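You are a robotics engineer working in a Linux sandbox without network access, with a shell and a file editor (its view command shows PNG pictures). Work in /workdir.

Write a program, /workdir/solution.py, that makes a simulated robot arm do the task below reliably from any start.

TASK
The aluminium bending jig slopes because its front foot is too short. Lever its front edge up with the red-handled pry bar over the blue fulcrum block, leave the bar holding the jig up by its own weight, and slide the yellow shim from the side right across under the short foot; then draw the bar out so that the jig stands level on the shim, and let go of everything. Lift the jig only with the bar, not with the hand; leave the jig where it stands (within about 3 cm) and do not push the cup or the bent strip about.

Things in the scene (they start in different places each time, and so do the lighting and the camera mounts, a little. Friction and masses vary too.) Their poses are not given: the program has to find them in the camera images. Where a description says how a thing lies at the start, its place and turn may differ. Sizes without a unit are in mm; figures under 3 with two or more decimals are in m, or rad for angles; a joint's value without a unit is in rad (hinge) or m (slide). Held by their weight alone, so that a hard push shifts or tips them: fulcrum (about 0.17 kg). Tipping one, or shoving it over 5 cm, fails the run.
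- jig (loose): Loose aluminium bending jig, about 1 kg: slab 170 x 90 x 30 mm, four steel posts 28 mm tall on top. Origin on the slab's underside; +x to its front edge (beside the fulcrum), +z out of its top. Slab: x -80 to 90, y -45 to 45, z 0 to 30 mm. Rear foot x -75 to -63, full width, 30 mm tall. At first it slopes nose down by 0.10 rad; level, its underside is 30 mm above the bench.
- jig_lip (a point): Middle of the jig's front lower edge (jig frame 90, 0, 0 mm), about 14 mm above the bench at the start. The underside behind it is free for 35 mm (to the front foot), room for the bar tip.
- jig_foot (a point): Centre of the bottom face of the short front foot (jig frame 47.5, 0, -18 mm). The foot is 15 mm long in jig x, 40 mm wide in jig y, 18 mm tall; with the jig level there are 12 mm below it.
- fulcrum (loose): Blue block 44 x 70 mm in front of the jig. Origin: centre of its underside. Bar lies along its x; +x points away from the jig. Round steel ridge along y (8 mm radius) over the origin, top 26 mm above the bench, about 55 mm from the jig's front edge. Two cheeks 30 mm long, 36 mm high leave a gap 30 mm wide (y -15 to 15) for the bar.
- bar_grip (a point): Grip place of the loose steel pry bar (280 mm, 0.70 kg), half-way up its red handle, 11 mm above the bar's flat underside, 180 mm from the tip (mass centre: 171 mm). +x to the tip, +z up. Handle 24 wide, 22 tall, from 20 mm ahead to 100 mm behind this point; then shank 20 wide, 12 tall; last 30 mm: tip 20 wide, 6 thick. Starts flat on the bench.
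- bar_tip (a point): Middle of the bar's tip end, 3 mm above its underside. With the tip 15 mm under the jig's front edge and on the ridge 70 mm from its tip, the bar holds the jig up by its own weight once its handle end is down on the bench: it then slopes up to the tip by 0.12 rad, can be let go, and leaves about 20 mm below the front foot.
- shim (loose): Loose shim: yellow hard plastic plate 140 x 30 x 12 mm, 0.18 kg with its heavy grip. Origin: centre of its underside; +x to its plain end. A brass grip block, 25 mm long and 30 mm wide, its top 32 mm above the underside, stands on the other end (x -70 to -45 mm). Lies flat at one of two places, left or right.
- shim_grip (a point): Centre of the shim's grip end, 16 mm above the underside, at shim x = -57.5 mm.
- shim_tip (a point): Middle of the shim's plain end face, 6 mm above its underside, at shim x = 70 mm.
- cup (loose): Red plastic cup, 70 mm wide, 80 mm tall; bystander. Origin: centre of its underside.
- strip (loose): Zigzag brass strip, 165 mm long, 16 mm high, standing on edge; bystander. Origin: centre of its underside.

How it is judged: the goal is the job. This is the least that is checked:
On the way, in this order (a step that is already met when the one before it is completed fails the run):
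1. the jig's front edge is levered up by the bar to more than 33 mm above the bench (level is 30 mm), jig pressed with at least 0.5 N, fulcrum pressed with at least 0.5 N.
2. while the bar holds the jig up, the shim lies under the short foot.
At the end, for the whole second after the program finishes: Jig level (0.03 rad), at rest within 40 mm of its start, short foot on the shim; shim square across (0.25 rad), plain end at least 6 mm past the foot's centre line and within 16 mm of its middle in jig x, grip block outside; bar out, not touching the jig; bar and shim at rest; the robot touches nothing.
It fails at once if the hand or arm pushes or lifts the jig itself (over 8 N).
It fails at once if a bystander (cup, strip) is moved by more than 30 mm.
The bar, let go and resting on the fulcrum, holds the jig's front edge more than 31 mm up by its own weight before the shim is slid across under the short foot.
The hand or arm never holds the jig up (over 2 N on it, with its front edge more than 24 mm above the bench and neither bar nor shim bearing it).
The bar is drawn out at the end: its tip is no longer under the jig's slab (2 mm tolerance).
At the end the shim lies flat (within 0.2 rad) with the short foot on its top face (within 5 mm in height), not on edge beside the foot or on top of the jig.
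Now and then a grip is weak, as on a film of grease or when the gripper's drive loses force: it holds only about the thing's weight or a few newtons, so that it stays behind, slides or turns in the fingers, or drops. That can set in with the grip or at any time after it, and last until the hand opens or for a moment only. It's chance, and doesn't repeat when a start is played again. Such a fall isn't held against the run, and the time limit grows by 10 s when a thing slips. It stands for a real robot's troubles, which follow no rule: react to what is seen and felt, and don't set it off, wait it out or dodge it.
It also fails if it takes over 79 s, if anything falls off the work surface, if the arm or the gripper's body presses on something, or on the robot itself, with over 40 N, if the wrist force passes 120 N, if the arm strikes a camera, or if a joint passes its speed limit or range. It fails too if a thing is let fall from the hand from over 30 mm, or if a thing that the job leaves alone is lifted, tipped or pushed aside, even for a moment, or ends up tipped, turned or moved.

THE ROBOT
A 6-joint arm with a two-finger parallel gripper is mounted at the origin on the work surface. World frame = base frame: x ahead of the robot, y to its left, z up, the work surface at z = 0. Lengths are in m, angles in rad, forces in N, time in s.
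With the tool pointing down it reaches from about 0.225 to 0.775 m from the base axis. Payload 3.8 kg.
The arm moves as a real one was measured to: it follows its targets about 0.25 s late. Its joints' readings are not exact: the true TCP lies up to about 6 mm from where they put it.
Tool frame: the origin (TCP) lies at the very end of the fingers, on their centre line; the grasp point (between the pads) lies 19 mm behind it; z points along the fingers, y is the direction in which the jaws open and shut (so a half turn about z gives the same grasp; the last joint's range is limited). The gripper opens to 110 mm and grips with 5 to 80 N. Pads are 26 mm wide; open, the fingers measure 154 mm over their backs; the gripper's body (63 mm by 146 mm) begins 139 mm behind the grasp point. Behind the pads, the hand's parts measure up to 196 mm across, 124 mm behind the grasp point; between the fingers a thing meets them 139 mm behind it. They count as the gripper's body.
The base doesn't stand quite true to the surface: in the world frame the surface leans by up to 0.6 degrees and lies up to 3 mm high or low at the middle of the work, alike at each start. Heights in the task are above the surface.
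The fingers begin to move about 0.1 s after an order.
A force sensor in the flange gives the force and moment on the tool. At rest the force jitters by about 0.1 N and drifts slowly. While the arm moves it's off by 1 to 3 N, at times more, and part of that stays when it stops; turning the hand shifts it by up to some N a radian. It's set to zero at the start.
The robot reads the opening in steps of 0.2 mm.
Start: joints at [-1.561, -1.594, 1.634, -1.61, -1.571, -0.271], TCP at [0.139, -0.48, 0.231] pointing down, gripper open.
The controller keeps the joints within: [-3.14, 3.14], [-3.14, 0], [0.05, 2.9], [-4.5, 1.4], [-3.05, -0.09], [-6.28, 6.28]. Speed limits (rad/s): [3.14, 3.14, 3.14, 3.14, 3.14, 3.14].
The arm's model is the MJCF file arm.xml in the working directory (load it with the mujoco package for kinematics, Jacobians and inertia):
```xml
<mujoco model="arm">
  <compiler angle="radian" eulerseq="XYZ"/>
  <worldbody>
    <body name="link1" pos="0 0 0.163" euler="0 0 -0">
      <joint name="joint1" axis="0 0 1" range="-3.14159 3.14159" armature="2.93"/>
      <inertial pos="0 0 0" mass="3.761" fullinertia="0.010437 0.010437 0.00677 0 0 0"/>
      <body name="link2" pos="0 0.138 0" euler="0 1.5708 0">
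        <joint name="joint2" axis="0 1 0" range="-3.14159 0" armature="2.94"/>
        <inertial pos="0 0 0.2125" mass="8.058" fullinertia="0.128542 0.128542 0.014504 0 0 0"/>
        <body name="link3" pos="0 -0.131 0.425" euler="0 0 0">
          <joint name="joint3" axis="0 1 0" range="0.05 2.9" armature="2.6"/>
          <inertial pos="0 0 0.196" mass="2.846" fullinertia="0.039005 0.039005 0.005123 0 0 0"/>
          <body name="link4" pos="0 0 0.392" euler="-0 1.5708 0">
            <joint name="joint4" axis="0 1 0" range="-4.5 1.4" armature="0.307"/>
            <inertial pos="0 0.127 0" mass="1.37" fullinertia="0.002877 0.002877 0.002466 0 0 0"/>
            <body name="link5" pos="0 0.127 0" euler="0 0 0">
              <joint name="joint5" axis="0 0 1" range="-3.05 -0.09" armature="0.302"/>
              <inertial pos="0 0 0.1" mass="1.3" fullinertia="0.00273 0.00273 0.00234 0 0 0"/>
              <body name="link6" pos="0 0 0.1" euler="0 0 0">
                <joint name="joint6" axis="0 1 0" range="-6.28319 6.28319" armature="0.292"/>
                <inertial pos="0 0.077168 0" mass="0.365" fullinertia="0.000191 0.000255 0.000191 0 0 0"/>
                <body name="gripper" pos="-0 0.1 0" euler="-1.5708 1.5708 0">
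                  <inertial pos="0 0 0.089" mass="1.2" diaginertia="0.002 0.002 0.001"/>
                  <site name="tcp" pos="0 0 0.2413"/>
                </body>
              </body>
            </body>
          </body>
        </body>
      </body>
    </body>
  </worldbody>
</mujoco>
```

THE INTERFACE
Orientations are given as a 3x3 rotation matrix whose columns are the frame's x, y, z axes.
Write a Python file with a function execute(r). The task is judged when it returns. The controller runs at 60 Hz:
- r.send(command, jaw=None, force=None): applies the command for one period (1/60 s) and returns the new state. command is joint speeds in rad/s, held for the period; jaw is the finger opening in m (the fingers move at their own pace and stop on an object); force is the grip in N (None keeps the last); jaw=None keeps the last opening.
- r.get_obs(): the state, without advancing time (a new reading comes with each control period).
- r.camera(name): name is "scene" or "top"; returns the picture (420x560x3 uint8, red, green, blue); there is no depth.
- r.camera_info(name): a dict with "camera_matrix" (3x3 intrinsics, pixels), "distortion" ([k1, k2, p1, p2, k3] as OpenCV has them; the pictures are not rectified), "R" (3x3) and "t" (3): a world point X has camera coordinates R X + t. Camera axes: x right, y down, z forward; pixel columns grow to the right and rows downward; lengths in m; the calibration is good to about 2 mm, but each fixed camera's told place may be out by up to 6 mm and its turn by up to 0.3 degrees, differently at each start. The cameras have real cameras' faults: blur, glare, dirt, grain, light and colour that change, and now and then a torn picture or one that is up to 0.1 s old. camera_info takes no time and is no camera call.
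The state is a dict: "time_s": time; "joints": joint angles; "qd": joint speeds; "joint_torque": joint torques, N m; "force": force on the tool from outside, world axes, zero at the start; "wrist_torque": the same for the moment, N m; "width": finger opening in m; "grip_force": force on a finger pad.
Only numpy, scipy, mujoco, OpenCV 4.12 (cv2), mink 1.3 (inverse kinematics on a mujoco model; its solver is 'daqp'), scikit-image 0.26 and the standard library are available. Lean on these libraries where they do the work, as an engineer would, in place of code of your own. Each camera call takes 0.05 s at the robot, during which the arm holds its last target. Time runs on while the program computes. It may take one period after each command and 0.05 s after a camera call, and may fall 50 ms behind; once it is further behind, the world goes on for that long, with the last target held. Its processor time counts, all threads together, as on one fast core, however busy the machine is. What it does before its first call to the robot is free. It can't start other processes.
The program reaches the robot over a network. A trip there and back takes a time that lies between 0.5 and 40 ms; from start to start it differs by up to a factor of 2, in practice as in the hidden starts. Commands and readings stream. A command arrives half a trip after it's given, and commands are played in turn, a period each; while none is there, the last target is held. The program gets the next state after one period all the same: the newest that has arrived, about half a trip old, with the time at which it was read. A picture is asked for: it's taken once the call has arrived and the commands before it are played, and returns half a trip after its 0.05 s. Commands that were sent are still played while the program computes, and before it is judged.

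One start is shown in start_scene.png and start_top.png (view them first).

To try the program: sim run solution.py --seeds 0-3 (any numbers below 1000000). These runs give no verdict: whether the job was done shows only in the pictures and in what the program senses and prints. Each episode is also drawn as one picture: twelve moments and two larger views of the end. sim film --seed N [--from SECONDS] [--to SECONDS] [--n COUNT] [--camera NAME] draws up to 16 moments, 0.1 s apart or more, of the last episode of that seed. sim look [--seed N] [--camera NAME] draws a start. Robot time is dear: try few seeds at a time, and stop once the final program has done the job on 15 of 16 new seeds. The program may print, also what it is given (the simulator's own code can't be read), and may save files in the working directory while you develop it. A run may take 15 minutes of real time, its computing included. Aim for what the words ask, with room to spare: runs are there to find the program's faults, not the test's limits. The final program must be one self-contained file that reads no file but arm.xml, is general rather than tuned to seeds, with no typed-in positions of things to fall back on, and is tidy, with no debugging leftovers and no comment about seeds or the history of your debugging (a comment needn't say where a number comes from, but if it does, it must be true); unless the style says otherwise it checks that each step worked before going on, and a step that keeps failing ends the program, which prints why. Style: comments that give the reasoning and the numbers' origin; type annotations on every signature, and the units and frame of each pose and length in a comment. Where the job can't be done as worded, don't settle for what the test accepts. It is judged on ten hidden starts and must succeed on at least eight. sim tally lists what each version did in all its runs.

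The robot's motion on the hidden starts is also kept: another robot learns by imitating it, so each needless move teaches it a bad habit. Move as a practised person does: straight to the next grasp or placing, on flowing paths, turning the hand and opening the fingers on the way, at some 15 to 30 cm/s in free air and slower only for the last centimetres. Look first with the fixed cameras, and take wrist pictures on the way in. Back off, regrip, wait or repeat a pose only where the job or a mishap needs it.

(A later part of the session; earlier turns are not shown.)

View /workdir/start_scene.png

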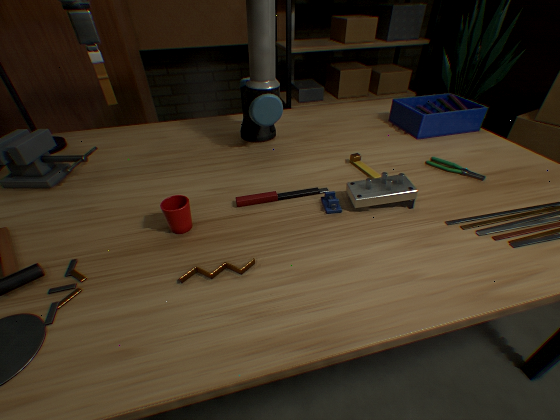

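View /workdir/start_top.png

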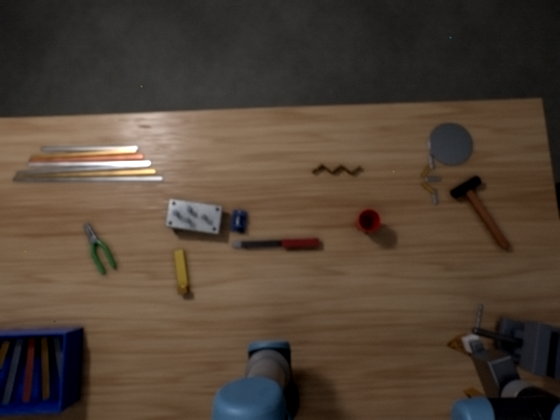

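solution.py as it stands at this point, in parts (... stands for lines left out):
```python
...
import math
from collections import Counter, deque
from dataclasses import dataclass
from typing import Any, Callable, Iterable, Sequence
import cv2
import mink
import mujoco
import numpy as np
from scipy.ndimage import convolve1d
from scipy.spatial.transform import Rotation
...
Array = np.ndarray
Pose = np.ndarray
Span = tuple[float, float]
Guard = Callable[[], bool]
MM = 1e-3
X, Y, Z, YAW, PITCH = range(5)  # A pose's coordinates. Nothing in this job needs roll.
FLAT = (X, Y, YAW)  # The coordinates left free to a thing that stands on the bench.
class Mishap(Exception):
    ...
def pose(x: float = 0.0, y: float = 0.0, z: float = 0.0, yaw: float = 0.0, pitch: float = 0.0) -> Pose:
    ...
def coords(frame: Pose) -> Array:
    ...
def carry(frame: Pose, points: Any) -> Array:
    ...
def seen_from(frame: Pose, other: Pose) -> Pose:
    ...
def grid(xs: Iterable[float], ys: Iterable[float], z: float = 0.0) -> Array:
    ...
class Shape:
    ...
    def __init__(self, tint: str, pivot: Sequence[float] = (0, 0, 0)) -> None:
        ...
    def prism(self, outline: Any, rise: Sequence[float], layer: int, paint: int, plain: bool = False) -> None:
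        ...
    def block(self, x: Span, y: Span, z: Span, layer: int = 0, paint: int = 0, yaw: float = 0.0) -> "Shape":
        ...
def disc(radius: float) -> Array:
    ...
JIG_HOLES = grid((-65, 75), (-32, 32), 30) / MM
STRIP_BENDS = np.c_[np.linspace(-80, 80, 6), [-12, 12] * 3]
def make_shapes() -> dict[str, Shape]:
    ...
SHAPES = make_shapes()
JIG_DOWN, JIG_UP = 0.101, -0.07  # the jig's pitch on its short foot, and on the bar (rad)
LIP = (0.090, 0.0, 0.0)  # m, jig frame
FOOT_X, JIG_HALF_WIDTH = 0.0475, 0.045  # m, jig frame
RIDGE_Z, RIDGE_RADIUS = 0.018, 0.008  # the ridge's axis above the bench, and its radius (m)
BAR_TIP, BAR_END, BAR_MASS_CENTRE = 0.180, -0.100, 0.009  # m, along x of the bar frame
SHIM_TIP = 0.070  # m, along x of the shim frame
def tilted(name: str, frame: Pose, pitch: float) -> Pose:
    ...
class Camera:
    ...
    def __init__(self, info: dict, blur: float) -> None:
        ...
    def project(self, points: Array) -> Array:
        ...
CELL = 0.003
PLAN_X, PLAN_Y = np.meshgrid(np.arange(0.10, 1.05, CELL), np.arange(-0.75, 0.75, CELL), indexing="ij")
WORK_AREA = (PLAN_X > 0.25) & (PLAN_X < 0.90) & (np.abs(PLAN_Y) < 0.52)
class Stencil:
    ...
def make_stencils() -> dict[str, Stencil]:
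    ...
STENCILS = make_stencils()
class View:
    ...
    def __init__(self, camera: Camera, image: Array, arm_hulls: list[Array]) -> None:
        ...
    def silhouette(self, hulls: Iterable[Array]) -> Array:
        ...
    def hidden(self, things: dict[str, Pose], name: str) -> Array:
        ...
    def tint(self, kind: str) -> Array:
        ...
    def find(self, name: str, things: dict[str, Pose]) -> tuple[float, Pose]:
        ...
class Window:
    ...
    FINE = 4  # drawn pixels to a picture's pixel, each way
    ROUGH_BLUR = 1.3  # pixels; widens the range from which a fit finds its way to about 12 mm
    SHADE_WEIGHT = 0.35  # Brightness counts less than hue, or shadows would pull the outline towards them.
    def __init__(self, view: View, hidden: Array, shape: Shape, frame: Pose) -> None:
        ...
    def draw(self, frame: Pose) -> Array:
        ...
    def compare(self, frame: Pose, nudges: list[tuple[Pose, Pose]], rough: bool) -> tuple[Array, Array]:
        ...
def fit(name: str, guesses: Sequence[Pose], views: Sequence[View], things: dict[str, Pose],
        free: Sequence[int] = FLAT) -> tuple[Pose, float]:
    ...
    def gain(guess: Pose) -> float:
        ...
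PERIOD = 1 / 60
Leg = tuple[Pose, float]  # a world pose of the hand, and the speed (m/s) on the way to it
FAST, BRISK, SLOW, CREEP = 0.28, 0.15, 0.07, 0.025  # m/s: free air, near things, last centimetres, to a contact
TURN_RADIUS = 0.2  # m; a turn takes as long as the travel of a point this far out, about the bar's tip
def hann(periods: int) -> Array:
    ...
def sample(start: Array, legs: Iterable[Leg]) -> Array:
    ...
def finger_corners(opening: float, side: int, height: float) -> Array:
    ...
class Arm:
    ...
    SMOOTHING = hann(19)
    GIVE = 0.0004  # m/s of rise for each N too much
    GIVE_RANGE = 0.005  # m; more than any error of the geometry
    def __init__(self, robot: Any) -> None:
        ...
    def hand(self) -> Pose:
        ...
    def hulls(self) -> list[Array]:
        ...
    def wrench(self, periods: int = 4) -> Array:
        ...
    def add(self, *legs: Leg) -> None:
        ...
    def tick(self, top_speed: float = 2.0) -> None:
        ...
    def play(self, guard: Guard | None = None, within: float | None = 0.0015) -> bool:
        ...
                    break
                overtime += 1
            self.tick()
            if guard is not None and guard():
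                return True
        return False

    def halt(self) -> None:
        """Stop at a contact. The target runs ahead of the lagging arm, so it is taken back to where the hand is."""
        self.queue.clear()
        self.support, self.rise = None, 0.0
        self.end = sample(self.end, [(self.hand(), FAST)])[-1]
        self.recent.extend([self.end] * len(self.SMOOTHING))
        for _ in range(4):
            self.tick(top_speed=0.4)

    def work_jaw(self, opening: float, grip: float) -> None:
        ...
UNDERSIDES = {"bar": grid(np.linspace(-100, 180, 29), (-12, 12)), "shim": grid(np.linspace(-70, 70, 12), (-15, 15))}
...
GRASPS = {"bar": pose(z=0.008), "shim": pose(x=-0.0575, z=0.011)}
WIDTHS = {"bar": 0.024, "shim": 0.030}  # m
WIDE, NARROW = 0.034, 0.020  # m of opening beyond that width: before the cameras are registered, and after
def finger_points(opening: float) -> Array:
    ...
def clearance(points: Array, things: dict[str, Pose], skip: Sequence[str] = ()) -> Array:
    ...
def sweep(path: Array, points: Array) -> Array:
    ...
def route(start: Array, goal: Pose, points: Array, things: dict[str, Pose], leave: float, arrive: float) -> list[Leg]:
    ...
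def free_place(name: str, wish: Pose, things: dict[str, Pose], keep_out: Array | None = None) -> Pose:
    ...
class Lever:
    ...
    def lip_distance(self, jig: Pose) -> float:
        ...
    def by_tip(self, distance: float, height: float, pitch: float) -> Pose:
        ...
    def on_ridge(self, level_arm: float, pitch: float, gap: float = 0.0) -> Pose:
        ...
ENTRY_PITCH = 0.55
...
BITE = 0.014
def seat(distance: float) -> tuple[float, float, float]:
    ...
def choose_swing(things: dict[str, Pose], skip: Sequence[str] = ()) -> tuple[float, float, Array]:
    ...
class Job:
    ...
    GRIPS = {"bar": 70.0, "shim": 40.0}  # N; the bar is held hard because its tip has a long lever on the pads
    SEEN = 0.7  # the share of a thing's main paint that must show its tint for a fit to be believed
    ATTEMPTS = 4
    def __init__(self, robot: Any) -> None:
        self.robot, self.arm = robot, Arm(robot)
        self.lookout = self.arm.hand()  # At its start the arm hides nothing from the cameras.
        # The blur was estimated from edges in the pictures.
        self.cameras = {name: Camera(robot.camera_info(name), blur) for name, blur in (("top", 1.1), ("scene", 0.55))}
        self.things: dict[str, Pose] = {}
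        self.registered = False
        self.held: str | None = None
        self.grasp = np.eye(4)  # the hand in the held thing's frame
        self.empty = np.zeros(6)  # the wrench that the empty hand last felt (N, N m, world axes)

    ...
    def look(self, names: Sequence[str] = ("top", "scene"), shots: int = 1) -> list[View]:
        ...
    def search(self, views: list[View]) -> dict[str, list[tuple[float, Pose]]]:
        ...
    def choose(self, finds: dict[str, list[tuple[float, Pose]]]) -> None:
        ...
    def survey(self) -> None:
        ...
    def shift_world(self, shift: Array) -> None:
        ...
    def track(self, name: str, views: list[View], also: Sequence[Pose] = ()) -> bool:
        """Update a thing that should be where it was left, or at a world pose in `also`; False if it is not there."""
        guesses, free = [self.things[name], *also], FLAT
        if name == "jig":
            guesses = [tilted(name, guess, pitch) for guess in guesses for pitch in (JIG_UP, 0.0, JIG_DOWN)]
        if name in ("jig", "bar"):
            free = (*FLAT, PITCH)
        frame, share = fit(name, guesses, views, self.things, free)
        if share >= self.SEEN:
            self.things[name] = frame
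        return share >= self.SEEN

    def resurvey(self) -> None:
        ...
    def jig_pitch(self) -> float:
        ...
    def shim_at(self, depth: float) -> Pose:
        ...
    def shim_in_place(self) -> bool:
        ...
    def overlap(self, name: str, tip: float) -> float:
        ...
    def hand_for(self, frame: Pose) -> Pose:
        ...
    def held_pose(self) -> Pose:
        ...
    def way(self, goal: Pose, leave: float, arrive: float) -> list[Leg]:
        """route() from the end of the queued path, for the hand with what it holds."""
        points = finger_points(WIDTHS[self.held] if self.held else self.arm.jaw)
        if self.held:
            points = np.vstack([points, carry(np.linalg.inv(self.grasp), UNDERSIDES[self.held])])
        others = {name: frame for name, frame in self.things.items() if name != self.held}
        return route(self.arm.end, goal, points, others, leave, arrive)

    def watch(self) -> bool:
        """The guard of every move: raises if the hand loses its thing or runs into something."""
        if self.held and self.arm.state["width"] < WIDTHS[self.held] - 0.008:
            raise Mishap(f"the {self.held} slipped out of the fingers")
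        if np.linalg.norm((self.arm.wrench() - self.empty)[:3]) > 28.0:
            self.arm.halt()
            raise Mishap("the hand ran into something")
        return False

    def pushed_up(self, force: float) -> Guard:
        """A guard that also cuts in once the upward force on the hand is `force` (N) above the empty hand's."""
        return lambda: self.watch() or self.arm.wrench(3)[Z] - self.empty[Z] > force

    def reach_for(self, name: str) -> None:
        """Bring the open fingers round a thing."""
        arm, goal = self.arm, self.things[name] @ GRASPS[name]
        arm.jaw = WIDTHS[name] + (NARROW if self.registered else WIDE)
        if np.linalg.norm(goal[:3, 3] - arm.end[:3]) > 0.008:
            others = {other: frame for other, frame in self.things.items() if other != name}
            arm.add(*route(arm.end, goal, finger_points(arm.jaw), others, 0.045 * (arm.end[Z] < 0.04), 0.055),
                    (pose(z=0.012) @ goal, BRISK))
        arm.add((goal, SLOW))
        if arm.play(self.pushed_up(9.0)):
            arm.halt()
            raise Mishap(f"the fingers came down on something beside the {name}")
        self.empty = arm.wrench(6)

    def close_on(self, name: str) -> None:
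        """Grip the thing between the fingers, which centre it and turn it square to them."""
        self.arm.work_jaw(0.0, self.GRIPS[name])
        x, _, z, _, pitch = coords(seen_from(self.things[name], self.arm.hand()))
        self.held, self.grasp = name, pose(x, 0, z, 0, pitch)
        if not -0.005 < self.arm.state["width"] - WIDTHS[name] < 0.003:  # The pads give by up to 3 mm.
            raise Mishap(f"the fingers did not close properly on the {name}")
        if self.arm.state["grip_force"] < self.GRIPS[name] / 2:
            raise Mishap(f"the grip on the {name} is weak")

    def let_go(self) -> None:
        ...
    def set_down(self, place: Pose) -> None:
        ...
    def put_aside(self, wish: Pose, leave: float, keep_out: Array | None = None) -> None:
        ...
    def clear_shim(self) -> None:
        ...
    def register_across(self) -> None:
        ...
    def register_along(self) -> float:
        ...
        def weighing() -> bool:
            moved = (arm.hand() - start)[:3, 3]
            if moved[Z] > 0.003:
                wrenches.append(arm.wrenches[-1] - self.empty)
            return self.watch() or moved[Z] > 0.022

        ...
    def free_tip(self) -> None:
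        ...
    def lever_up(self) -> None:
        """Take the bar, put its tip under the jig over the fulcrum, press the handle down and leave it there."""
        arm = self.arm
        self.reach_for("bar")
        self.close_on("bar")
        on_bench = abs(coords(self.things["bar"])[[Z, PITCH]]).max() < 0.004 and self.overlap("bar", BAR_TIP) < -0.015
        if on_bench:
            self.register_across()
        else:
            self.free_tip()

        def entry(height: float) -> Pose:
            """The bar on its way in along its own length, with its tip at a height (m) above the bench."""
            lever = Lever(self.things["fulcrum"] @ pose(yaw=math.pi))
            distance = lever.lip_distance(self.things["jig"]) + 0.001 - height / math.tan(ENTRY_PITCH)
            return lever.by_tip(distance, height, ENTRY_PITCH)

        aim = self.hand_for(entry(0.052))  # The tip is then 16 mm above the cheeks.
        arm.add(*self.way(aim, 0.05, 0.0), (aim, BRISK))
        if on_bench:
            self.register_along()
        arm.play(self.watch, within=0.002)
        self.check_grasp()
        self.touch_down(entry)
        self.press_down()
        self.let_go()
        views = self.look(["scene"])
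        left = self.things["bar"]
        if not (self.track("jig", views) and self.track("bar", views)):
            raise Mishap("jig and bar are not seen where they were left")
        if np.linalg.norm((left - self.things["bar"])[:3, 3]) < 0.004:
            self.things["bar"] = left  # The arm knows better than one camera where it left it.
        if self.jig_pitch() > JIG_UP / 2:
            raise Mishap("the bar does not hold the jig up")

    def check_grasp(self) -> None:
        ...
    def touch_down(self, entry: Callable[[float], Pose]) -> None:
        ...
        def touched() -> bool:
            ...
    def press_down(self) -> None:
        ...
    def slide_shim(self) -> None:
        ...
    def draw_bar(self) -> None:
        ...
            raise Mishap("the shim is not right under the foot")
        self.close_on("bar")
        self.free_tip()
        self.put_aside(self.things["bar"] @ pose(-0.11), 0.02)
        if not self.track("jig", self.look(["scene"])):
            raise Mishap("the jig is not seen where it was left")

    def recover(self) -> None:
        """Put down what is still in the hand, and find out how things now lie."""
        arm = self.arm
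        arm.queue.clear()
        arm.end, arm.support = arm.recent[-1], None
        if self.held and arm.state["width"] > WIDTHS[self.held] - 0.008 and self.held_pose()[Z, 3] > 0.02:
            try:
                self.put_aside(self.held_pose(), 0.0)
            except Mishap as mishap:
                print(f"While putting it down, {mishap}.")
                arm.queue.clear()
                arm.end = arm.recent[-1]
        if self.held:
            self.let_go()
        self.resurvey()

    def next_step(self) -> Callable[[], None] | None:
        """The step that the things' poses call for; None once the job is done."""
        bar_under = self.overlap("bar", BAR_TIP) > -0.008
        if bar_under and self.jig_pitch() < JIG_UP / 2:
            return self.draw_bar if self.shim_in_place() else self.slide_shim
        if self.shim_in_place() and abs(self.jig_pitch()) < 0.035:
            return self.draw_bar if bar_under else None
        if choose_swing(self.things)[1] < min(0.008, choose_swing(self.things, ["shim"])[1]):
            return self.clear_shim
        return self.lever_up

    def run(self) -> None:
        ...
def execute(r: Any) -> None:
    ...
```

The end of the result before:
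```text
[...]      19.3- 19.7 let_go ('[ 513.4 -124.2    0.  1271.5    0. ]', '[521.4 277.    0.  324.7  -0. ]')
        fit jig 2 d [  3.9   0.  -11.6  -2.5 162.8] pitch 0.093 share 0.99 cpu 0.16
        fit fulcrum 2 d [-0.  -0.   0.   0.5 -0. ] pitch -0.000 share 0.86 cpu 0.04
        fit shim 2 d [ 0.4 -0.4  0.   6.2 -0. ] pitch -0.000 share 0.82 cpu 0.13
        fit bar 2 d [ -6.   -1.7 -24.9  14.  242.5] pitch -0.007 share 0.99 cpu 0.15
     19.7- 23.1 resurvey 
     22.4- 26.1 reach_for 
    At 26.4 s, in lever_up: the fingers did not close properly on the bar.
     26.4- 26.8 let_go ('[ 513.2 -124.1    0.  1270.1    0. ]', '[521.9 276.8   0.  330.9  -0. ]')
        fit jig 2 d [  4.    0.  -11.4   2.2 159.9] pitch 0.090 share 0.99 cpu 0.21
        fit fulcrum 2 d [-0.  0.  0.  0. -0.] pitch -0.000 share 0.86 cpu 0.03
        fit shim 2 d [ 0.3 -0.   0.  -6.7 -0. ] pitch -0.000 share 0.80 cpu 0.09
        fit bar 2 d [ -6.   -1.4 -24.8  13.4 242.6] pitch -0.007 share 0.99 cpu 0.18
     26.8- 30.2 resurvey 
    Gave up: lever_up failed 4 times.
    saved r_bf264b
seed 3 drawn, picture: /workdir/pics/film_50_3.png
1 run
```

```bash
cd /workdir; python - <<'E'
import pickle
d=pickle.load(open('data/r_bf264b.pkl','rb'))
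for c,j,f,o in d['log']:
    if 3.9<o['time_s']<5.0 or 11.8<o['time_s']<12.2: print(round(o['time_s'],3),j,round(o['width'],4),round(o['grip_force'],1),o['force'].round(1),o['wrist_torque'].round(2))
E
```

```text
3.917 0.058 0.0581 0.0 [-2.7 -1.3 -0.4] [ 0.    0.03 -0.01]
3.933 0.058 0.0581 0.0 [-2.6 -1.4 -0.3] [-0.01  0.03 -0.01]
3.95 0.0 0.0581 0.0 [-2.6 -1.5 -0.6] [-0.01  0.03 -0.02]
3.967 0.0 0.0581 0.0 [-2.8 -1.2 -0.5] [-0.    0.03 -0.02]
3.983 0.0 0.0581 0.0 [-2.9 -1.6 -0.4] [ 0.    0.03 -0.02]
4.0 0.0 0.0581 0.0 [-2.6 -1.5 -0.3] [-0.01  0.04 -0.02]
4.017 0.0 0.0581 0.0 [-2.4 -1.5 -0.6] [ 0.    0.02 -0.01]
4.033 0.0 0.0581 0.0 [-2.7 -1.7 -0.5] [-0.01  0.04 -0.01]
4.05 0.0 0.0564 0.0 [-3.  -1.6 -0.4] [-0.    0.03 -0.02]
4.067 0.0 0.0533 0.0 [-2.7 -1.7 -0.4] [-0.02  0.04 -0.01]
4.083 0.0 0.049 0.0 [-3.1 -1.4 -0.3] [-0.    0.04 -0.01]
4.1 0.0 0.0437 0.0 [-3.1 -1.4 -0.2] [-0.01  0.04 -0.02]
4.117 0.0 0.0382 0.0 [-3.  -1.6 -0.2] [-0.    0.04 -0.02]
4.133 0.0 0.0319 0.0 [-2.9 -1.7 -0.3] [-0.01  0.03 -0.  ]
4.15 0.0 0.0257 0.6 [-2.5 -1.7 -0. ] [ 0.04  0.13 -0.01]
4.167 0.0 0.0214 70.5 [ 4.5 -3.6 -2.9] [-0.73 -1.98  0.01]
4.183 0.0 0.0214 70.0 [-3.7 -1.1 -0.7] [-0.04  0.09 -0.01]
4.2 0.0 0.0214 70.0 [-3.3 -1.1  1.4] [ 0.13  0.29 -0.  ]
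4.217 0.0 0.0214 70.0 [-3.6 -0.9  1.4] [ 0.14  0.39 -0.02]
4.383 0.0 0.0209 30.4 [-3.6 -1.2  1.4] [ 0.12  0.33 -0.01]
4.4 0.0 0.0216 22.7 [-3.6 -1.1  1.6] [ 0.11  0.34 -0.01]
4.417 0.0 0.0218 19.8 [-3.7 -1.2  1.3] [ 0.11  0.33 -0.02]
4.433 0.0 0.0218 18.4 [-3.7 -1.3  1.5] [ 0.11  0.32 -0.02]
4.45 0.0 0.0218 17.8 [-3.7 -1.2  1.5] [ 0.11  0.33 -0.01]
4.467 0.0 0.0221 17.5 [-3.7 -1.   1.4] [ 0.12  0.33 -0.02]
4.483 0.0 0.0221 17.3 [-3.6 -1.1  1.5] [ 0.1   0.32 -0.02]
4.5 0.0 0.0221 17.2 [-3.7 -1.2  1.2] [ 0.09  0.27 -0.02]
4.517 0.0 0.0221 17.2 [-3.6 -1.1  0.5] [ 0.07  0.23 -0.01]
4.533 0.0 0.0221 17.2 [-3.4 -1.4  0.1] [ 0.03  0.13 -0.01]
4.55 0.0 0.0221 17.2 [-2.7 -1.5 -1. ] [-0.04 -0.01 -0.01]
4.567 0.0 0.0221 17.2 [-2.5 -1.5 -1.8] [-0.07 -0.12 -0.02]
4.583 0.0 0.0221 17.2 [-2.4 -1.8 -1.8] [-0.08 -0.16 -0.02]
4.6 0.0 0.0218 17.2 [-2.  -1.9 -1.8] [-0.08 -0.2  -0.01]
4.617 0.0 0.0218 17.2 [-2.  -1.7 -2.3] [-0.1  -0.25 -0.02]
4.633 0.0 0.0218 17.2 [-2.3 -1.3 -2.4] [-0.11 -0.29 -0.02]
4.65 0.0 0.0218 17.2 [-2.  -1.4 -2.4] [-0.1  -0.31 -0.02]
4.667 0.0 0.0218 17.2 [-1.7 -1.7 -2.6] [-0.11 -0.33 -0.02]
4.683 0.0 0.0218 17.2 [-1.8 -2.  -2.8] [-0.12 -0.31 -0.01]
4.7 0.0 0.0216 17.2 [-1.9 -1.7 -2.1] [-0.11 -0.31 -0.01]
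4.717 0.0 0.0216 17.2 [-2.1 -1.4 -3. ] [-0.1  -0.3  -0.02]
4.733 0.0 0.0216 17.2 [-1.9 -1.7 -3.2] [-0.1  -0.28 -0.01]
4.75 0.0 0.0214 17.2 [-1.7 -1.9 -3.1] [-0.08 -0.24 -0.02]
4.767 0.0 0.0211 17.2 [-3.  -1.7 -3.3] [-0.09 -0.22 -0.01]
4.783 0.0 0.0209 17.1 [-2.4 -2.6 -2.8] [-0.08 -0.19 -0.02]
4.8 0.0 0.0204 17.1 [-2.3 -1.5 -4. ] [-0.06 -0.17 -0.02]
4.817 0.0 0.0197 17.1 [-2.8 -1.  -2.9] [-0.05 -0.14 -0.02]
4.833 0.0 0.0187 17.0 [-2.5 -0.7 -3.4] [-0.06 -0.16 -0.02]
4.85 0.0 0.0132 0.9 [-3.  -1.  -0.4] [-0.03  0.   -0.02]
4.867 0.044 0.0094 0.0 [-2.8 -0.8 -1.3] [-0.01 -0.01 -0.02]
4.883 0.044 0.0065 0.0 [-3.  -1.1 -1.3] [-0.01  0.02 -0.02]
4.9 0.044 0.0046 0.0 [-3.6 -1.2 -1.7] [-0.01  0.03 -0.01]
4.917 0.044 0.0034 0.0 [-3.1 -1.7 -1.9] [-0.    0.04  0.  ]
4.933 0.044 0.0024 0.0 [-2.7 -1.7 -2. ] [ 0.    0.02 -0.02]
4.95 0.044 0.0017 0.0 [-4.2 -1.6 -1.4] [-0.01  0.03 -0.01]
4.967 0.044 0.0031 0.0 [-3.4 -1.7 -1.7] [ 0.    0.04 -0.01]
4.983 0.044 0.0065 0.0 [-3.5 -1.6 -1.7] [-0.01  0.04 -0.02]
11.808 0.058 0.0581 0.0 [-3.4 -1.8 -1.3] [-0.01  0.04 -0.01]
11.825 0.058 0.0581 0.0 [-3. -2. -1.] [-0.01  0.03 -0.01]
11.842 0.0 0.0581 0.0 [-3.  -1.7 -1.2] [-0.01  0.03 -0.02]
11.858 0.0 0.0581 0.0 [-2.8 -1.9 -1.1] [-0.01  0.04 -0.  ]
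11.875 0.0 0.0581 0.0 [-2.8 -1.9 -0.7] [-0.    0.03 -0.01]
11.892 0.0 0.0581 0.0 [-2.6 -1.8 -0.9] [-0.    0.02 -0.02]
11.908 0.0 0.0581 0.0 [-2.5 -1.9 -1. ] [-0.01  0.04 -0.01]
11.925 0.0 0.0581 0.0 [-2.6 -1.7 -0.8] [-0.01  0.04 -0.  ]
11.942 0.0 0.0564 0.0 [-2.9 -1.4 -0.8] [-0.02  0.03 -0.02]
11.958 0.0 0.0533 0.0 [-2.7 -1.4 -1. ] [-0.02  0.03 -0.  ]
11.975 0.0 0.049 0.0 [-2.7 -1.7 -1. ] [-0.    0.03 -0.01]
11.992 0.0 0.0437 0.0 [-2.6 -1.6 -0.9] [-0.01  0.03 -0.02]
12.008 0.0 0.0382 0.0 [-2.7 -1.8 -0.9] [-0.01  0.03 -0.01]
12.025 0.0 0.0319 0.0 [-2.9 -1.9 -0.8] [-0.01  0.04 -0.01]
12.042 0.0 0.0257 0.0 [-2.9 -1.7 -0.8] [-0.01  0.03 -0.01]
12.058 0.0 0.0199 72.7 [-7.9 -0.3  1.4] [ 0.48  1.35 -0.03]
12.075 0.0 0.019 70.1 [-2.8 -1.9  1.5] [ 0.14  0.28 -0.01]
12.092 0.0 0.019 70.0 [-3.1 -1.8  1.2] [ 0.06  0.22 -0.03]
12.108 0.0 0.0187 70.0 [-3.2 -1.7  1.5] [ 0.08  0.23 -0.04]
12.125 0.0 0.0187 70.0 [-3.5 -1.7  1.4] [ 0.09  0.24 -0.05]
12.142 0.044 0.0187 70.0 [-3.4 -1.7  1.7] [ 0.1   0.28 -0.05]
12.158 0.044 0.0187 70.0 [-3.5 -1.7  1.5] [ 0.11  0.31 -0.03]
12.175 0.044 0.0187 70.0 [-3.3 -1.5  2.1] [ 0.12  0.32 -0.04]
12.192 0.044 0.0187 70.0 [-3.5 -1.6  2.2] [ 0.13  0.35 -0.04]
```

```bash
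cd /workdir; python - <<'E'
s=open('solution.py').read()
def rep(a,b,n=1):
    global s
    assert s.count(a)>=1,a
    s=s.replace(a,b)
rep("""        if not -0.005 < self.arm.state["width"] - WIDTHS[name] < 0.003:  # The pads give by up to 3 mm.
            raise Mishap(f"the fingers did not close properly on the {name}")
        if self.arm.state["grip_force"] < self.GRIPS[name] / 2:
            raise Mishap(f"the grip on the {name} is weak")
""","""        if not self.holding() or self.arm.state["width"] > WIDTHS[name] + 0.003:
            raise Mishap(f"the fingers did not close properly on the {name}")
""")
rep("self.held, self.grasp = name, pose(x, 0, z, 0, pitch)","self.held, self.handled, self.grasp = name, name, pose(x, 0, z, 0, pitch)")
rep("""        self.held: str | None = None
""","""        self.held: str | None = None
        self.handled = "bar"  # the thing that was held last
""")
rep("""    def watch(self) -> bool:
        \"\"\"The guard of every move: raises if the hand loses its thing or runs into something.\"\"\"
        if self.held and self.arm.state["width"] < WIDTHS[self.held] - 0.008:
""","""    def holding(self) -> bool:
        \"\"\"Whether a thing is between the closed fingers. Under a hard grip the pads give by up to 6 mm.\"\"\"
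        return self.held is not None and self.arm.state["width"] > WIDTHS[self.held] - 0.009

    def watch(self) -> bool:
        \"\"\"The guard of every move: raises if the hand loses its thing or runs into something.\"\"\"
        if self.held and not self.holding():
""")
rep("""    def pushed_up(self""","""    def watch_grip(self) -> bool:
        \"\"\"The guard of a carry: also raises if the grip goes weak, so that the thing is put down before it falls.\"\"\"
        if not self.watch() and self.arm.state["grip_force"] < self.arm.grip / 2:
            raise Mishap(f"the grip on the {self.held} went weak")
        return False

    def pushed_up(self""")
rep("return self.watch() or moved[Z] > 0.022","return self.watch_grip() or moved[Z] > 0.022")
rep("arm.play(self.watch, within=0.002)","arm.play(self.watch_grip, within=0.002)")
rep("""        if np.linalg.norm(goal[:3, 3] - arm.end[:3]) > 0.008:
""","""        if np.abs(coords(seen_from(goal, pose(*arm.end)))[[X, Y, YAW]] * (1, 3, 0.1)).max() > 0.02:  # not round it yet
""")
a=s.index("    def recover(self)"); b=s.index("    def next_step")
s=s[:a]+'''    def put_down(self) -> None:
        """After a mishap, get what is in the hand onto the bench by the shortest way."""
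        name, frame = self.held, self.held_pose()
        below = tilted(name, frame, 0.0)
        if clearance(carry(below, UNDERSIDES[name])[None], self.things, [name])[0] > 0.003:
            self.arm.add((self.hand_for(pose(z=min(frame[Z, 3], 0.02)) @ below), BRISK))
            self.set_down(below)
        elif frame[Z, 3] > 0.02:
            self.things[name] = frame
            if name == "bar":
                self.free_tip()
            self.put_aside(below, 0.01)

    def recover(self) -> None:
        """Empty the hand and find out how things now lie: from here if they are as expected, else from afar."""
        name = self.handled
        rest = self.things[name]
        self.arm.stop()
        try:
            if self.holding():
                self.put_down()
        except Mishap as mishap:
            print(f"While putting it down, {mishap}.")
            self.arm.stop()
        if self.held:
            self.let_go()
            self.things[name] = tilted(name, self.things[name], 0.0)
        self.arm.play()
        views = self.look()
        if not (self.track("jig", views) and self.track(name, views, [rest])):
            self.resurvey()

'''+s[b:]
rep("""    def halt(self) -> None:""","""    def stop(self) -> None:
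        \"\"\"Drop the rest of the path; the hand eases to rest.\"\"\"
        self.queue.clear()
        self.support, self.end = None, self.recent[-1]

    def halt(self) -> None:""")
rep("""        if name in ("jig", "bar"):
            free = (*FLAT, PITCH)
""","""        else:  # A slip moves a thing mostly along its length.
            guesses = [guess @ pose(x) for guess in guesses for x in (-0.03, -0.015, 0.0, 0.015, 0.03)]
        if name == "jig" or min(coords(guess)[PITCH] for guess in guesses) < -0.05:
            free = (*FLAT, PITCH)
""")
open('solution.py','w').write(s)
E
sim run dev/run.py --seeds 3
```

```text
seed 3: ran (52.93 s, 3.72 s of it while the program computed)
  peaks (forces smoothed over 0.04 s; joint_speed as a share of its limit): {'wrist_N': 14.41, 'joint_speed': 0.55}
  printed:
      0.0-  0.9 shift_world [0.5 1.3 0. ]
      0.0-  0.9 survey 
      0.0-  3.9 reach_for 
      3.9-  4.2 close_on (0.02136, '[ 0.   0.   8.1  0.  -0. ]')
        fit bar 2 d [ 0.2 -1.   0.   0.  -0. ] pitch -0.000 share 0.96 cpu 0.10
      4.2-  4.3 shift_world [-1.   0.3  0. ]
      4.9-  4.9 shift_world [-1.5 -5.   0. ]
      4.2-  4.9 register_along (np.float64(7.8561315901856235), '[ 5.1  0.   8.1  0.  -0. ]')
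        fit bar 1 d [ 3.8  0.1  0.9 -0.   4.8] pitch 0.550 share 0.95 cpu 0.06
      6.3-  6.3 check_grasp 
      6.3-  8.5 touch_down dz -0.3 at [ 646.9  -91.2   94.  1544.6  549.2]
      8.5- 12.0 press_down 
     12.0- 12.3 let_go ('[ 646.9  -98.7   13.4 1544.  -134.1]', '[520.  272.3   0.  329.   -0. ]')
        fit jig 1 d [ -4.8  -2.8   4.6 -12.5 -68.2] pitch -0.068 share 0.95 cpu 0.17
        fit bar 1 d [ 2.9  4.5 -3.  20.4 25.7] pitch -0.108 share 0.98 cpu 0.07
     12.3- 15.4 reach_for 
     15.4- 15.6 close_on (0.02784, '[-57.5   0.   11.3   0.   -0.1]')
     15.7- 16.1 let_go ('[ 642.4  -95.3   10.8 1564.5 -108.4]', '[520.  272.2  -0.  329.1  -0.1]')
     12.3- 16.1 slide_shim 
     16.1- 16.4 reach_for 
     16.4- 16.6 close_on (0.02664, '[-57.5   0.   11.1   0.   -0.1]')
     19.4- 19.7 let_go ('[ 642.4  -95.3   10.8 1564.5 -108.4]', '[609.6 111.6   0.3 -65.2  -0.8]')
     16.1- 19.7 slide_shim 
     19.7- 22.3 reach_for 
        fit shim 2 d [16.9 -4.9  0.  28.  -0. ] pitch -0.000 share 0.14 cpu 0.14
    At 22.4 s, in draw_bar: the shim is not seen where it was left.
        fit jig 2 d [ -0.1   2.4   5.2  21.9 -76.9] pitch -0.077 share 0.96 cpu 0.20
        fit shim 2 d [45.1 -3.2  0.  30.9 -0. ] pitch -0.000 share 0.22 cpu 0.10
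        fit jig 2 d [-0.5  0.   0.5 -1.2 -7.3] pitch -0.077 share 0.96 cpu 0.18
        fit fulcrum 2 d [30.8  0.   0.   9.6 -0. ] pitch -0.000 share 0.64 cpu 0.12
        fit shim 2 d [46.8 -2.4  0.  48.7 -0. ] pitch -0.000 share 0.19 cpu 0.06
        fit bar 2 d [ 10.7  -3.7 -15.3 -75.  108.9] pitch -0.140 share 0.99 cpu 0.20
     22.8- 27.0 resurvey 
     26.3- 30.4 reach_for 
        fit shim 2 d [ 19.1  -6.4   0.  -26.6  -0. ] pitch -0.000 share 0.17 cpu 0.10
    At 30.5 s, in draw_bar: the shim is not seen where it was left.
        fit jig 2 d [ -1.9   0.1   5.3   3.8 -78.8] pitch -0.079 share 0.90 cpu 0.27
        fit shim 2 d [45.1 -2.3  0.  41.6 -0. ] pitch -0.000 share 0.24 cpu 0.11
        fit jig 2 d [-0.8 -0.2  0.5 -5.6 -6.7] pitch -0.077 share 0.96 cpu 0.19
        fit fulcrum 2 d [31.4  0.1 -0.  19.3 -0. ] pitch -0.000 share 0.53 cpu 0.10
        fit shim 2 d [47.2 -2.4  0.  51.3 -0. ] pitch -0.000 share 0.18 cpu 0.09
        fit bar 2 d [  5.    2.8 -13.7  -8.3 107.4] pitch -0.143 share 0.99 cpu 0.18
     30.9- 35.3 resurvey 
     34.5- 38.7 reach_for 
        fit shim 2 d [15.2 -3.   0.  35.9 -0. ] pitch -0.000 share 0.22 cpu 0.10
    At 38.8 s, in draw_bar: the shim is not seen where it was left.
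        fit jig 2 d [ -2.1   0.2   5.4   5.7 -79.6] pitch -0.080 share 0.97 cpu 0.15
        fit shim 2 d [44.9 -2.5  0.  44.4 -0. ] pitch -0.000 share 0.22 cpu 0.10
        fit jig 2 d [-0.7 -0.1  0.5 -5.1 -6.9] pitch -0.077 share 0.96 cpu 0.14
        fit fulcrum 2 d [31.3  0.2 -0.  18.  -0. ] pitch -0.000 share 0.53 cpu 0.11
        fit shim 2 d [47.1 -2.5  0.  52.1 -0. ] pitch -0.000 share 0.18 cpu 0.10
        fit bar 2 d [  5.    2.7 -13.6  -7.  108.2] pitch -0.142 share 0.99 cpu 0.12
     39.2- 43.3 resurvey 
     42.6- 46.8 reach_for 
        fit shim 2 d [ 18.2  -5.8   0.  -17.6  -0. ] pitch -0.000 share 0.17 cpu 0.10
    At 46.9 s, in draw_bar: the shim is not seen where it was left.
        fit jig 2 d [ -2.3   0.    5.3   3.5 -78.3] pitch -0.078 share 0.96 cpu 0.25
        fit shim 2 d [45.  -2.4  0.  40.  -0. ] pitch -0.000 share 0.23 cpu 0.10
        fit jig 2 d [-0.4  0.   0.6 -0.4 -8. ] pitch -0.078 share 0.96 cpu 0.23
        fit fulcrum 2 d [31.3  0.2 -0.  18.4 -0. ] pitch -0.000 share 0.53 cpu 0.11
        fit shim 2 d [47.  -2.7  0.  48.3 -0. ] pitch -0.000 share 0.18 cpu 0.08
        fit bar 2 d [  5.    2.8 -13.7  -7.3 107.9] pitch -0.142 share 0.99 cpu 0.19
     47.2- 51.6 resurvey 
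    Gave up: draw_bar failed 4 times.
    saved r_bf264b
seed 3 drawn, picture: /workdir/pics/film_51_3.png
1 run
```

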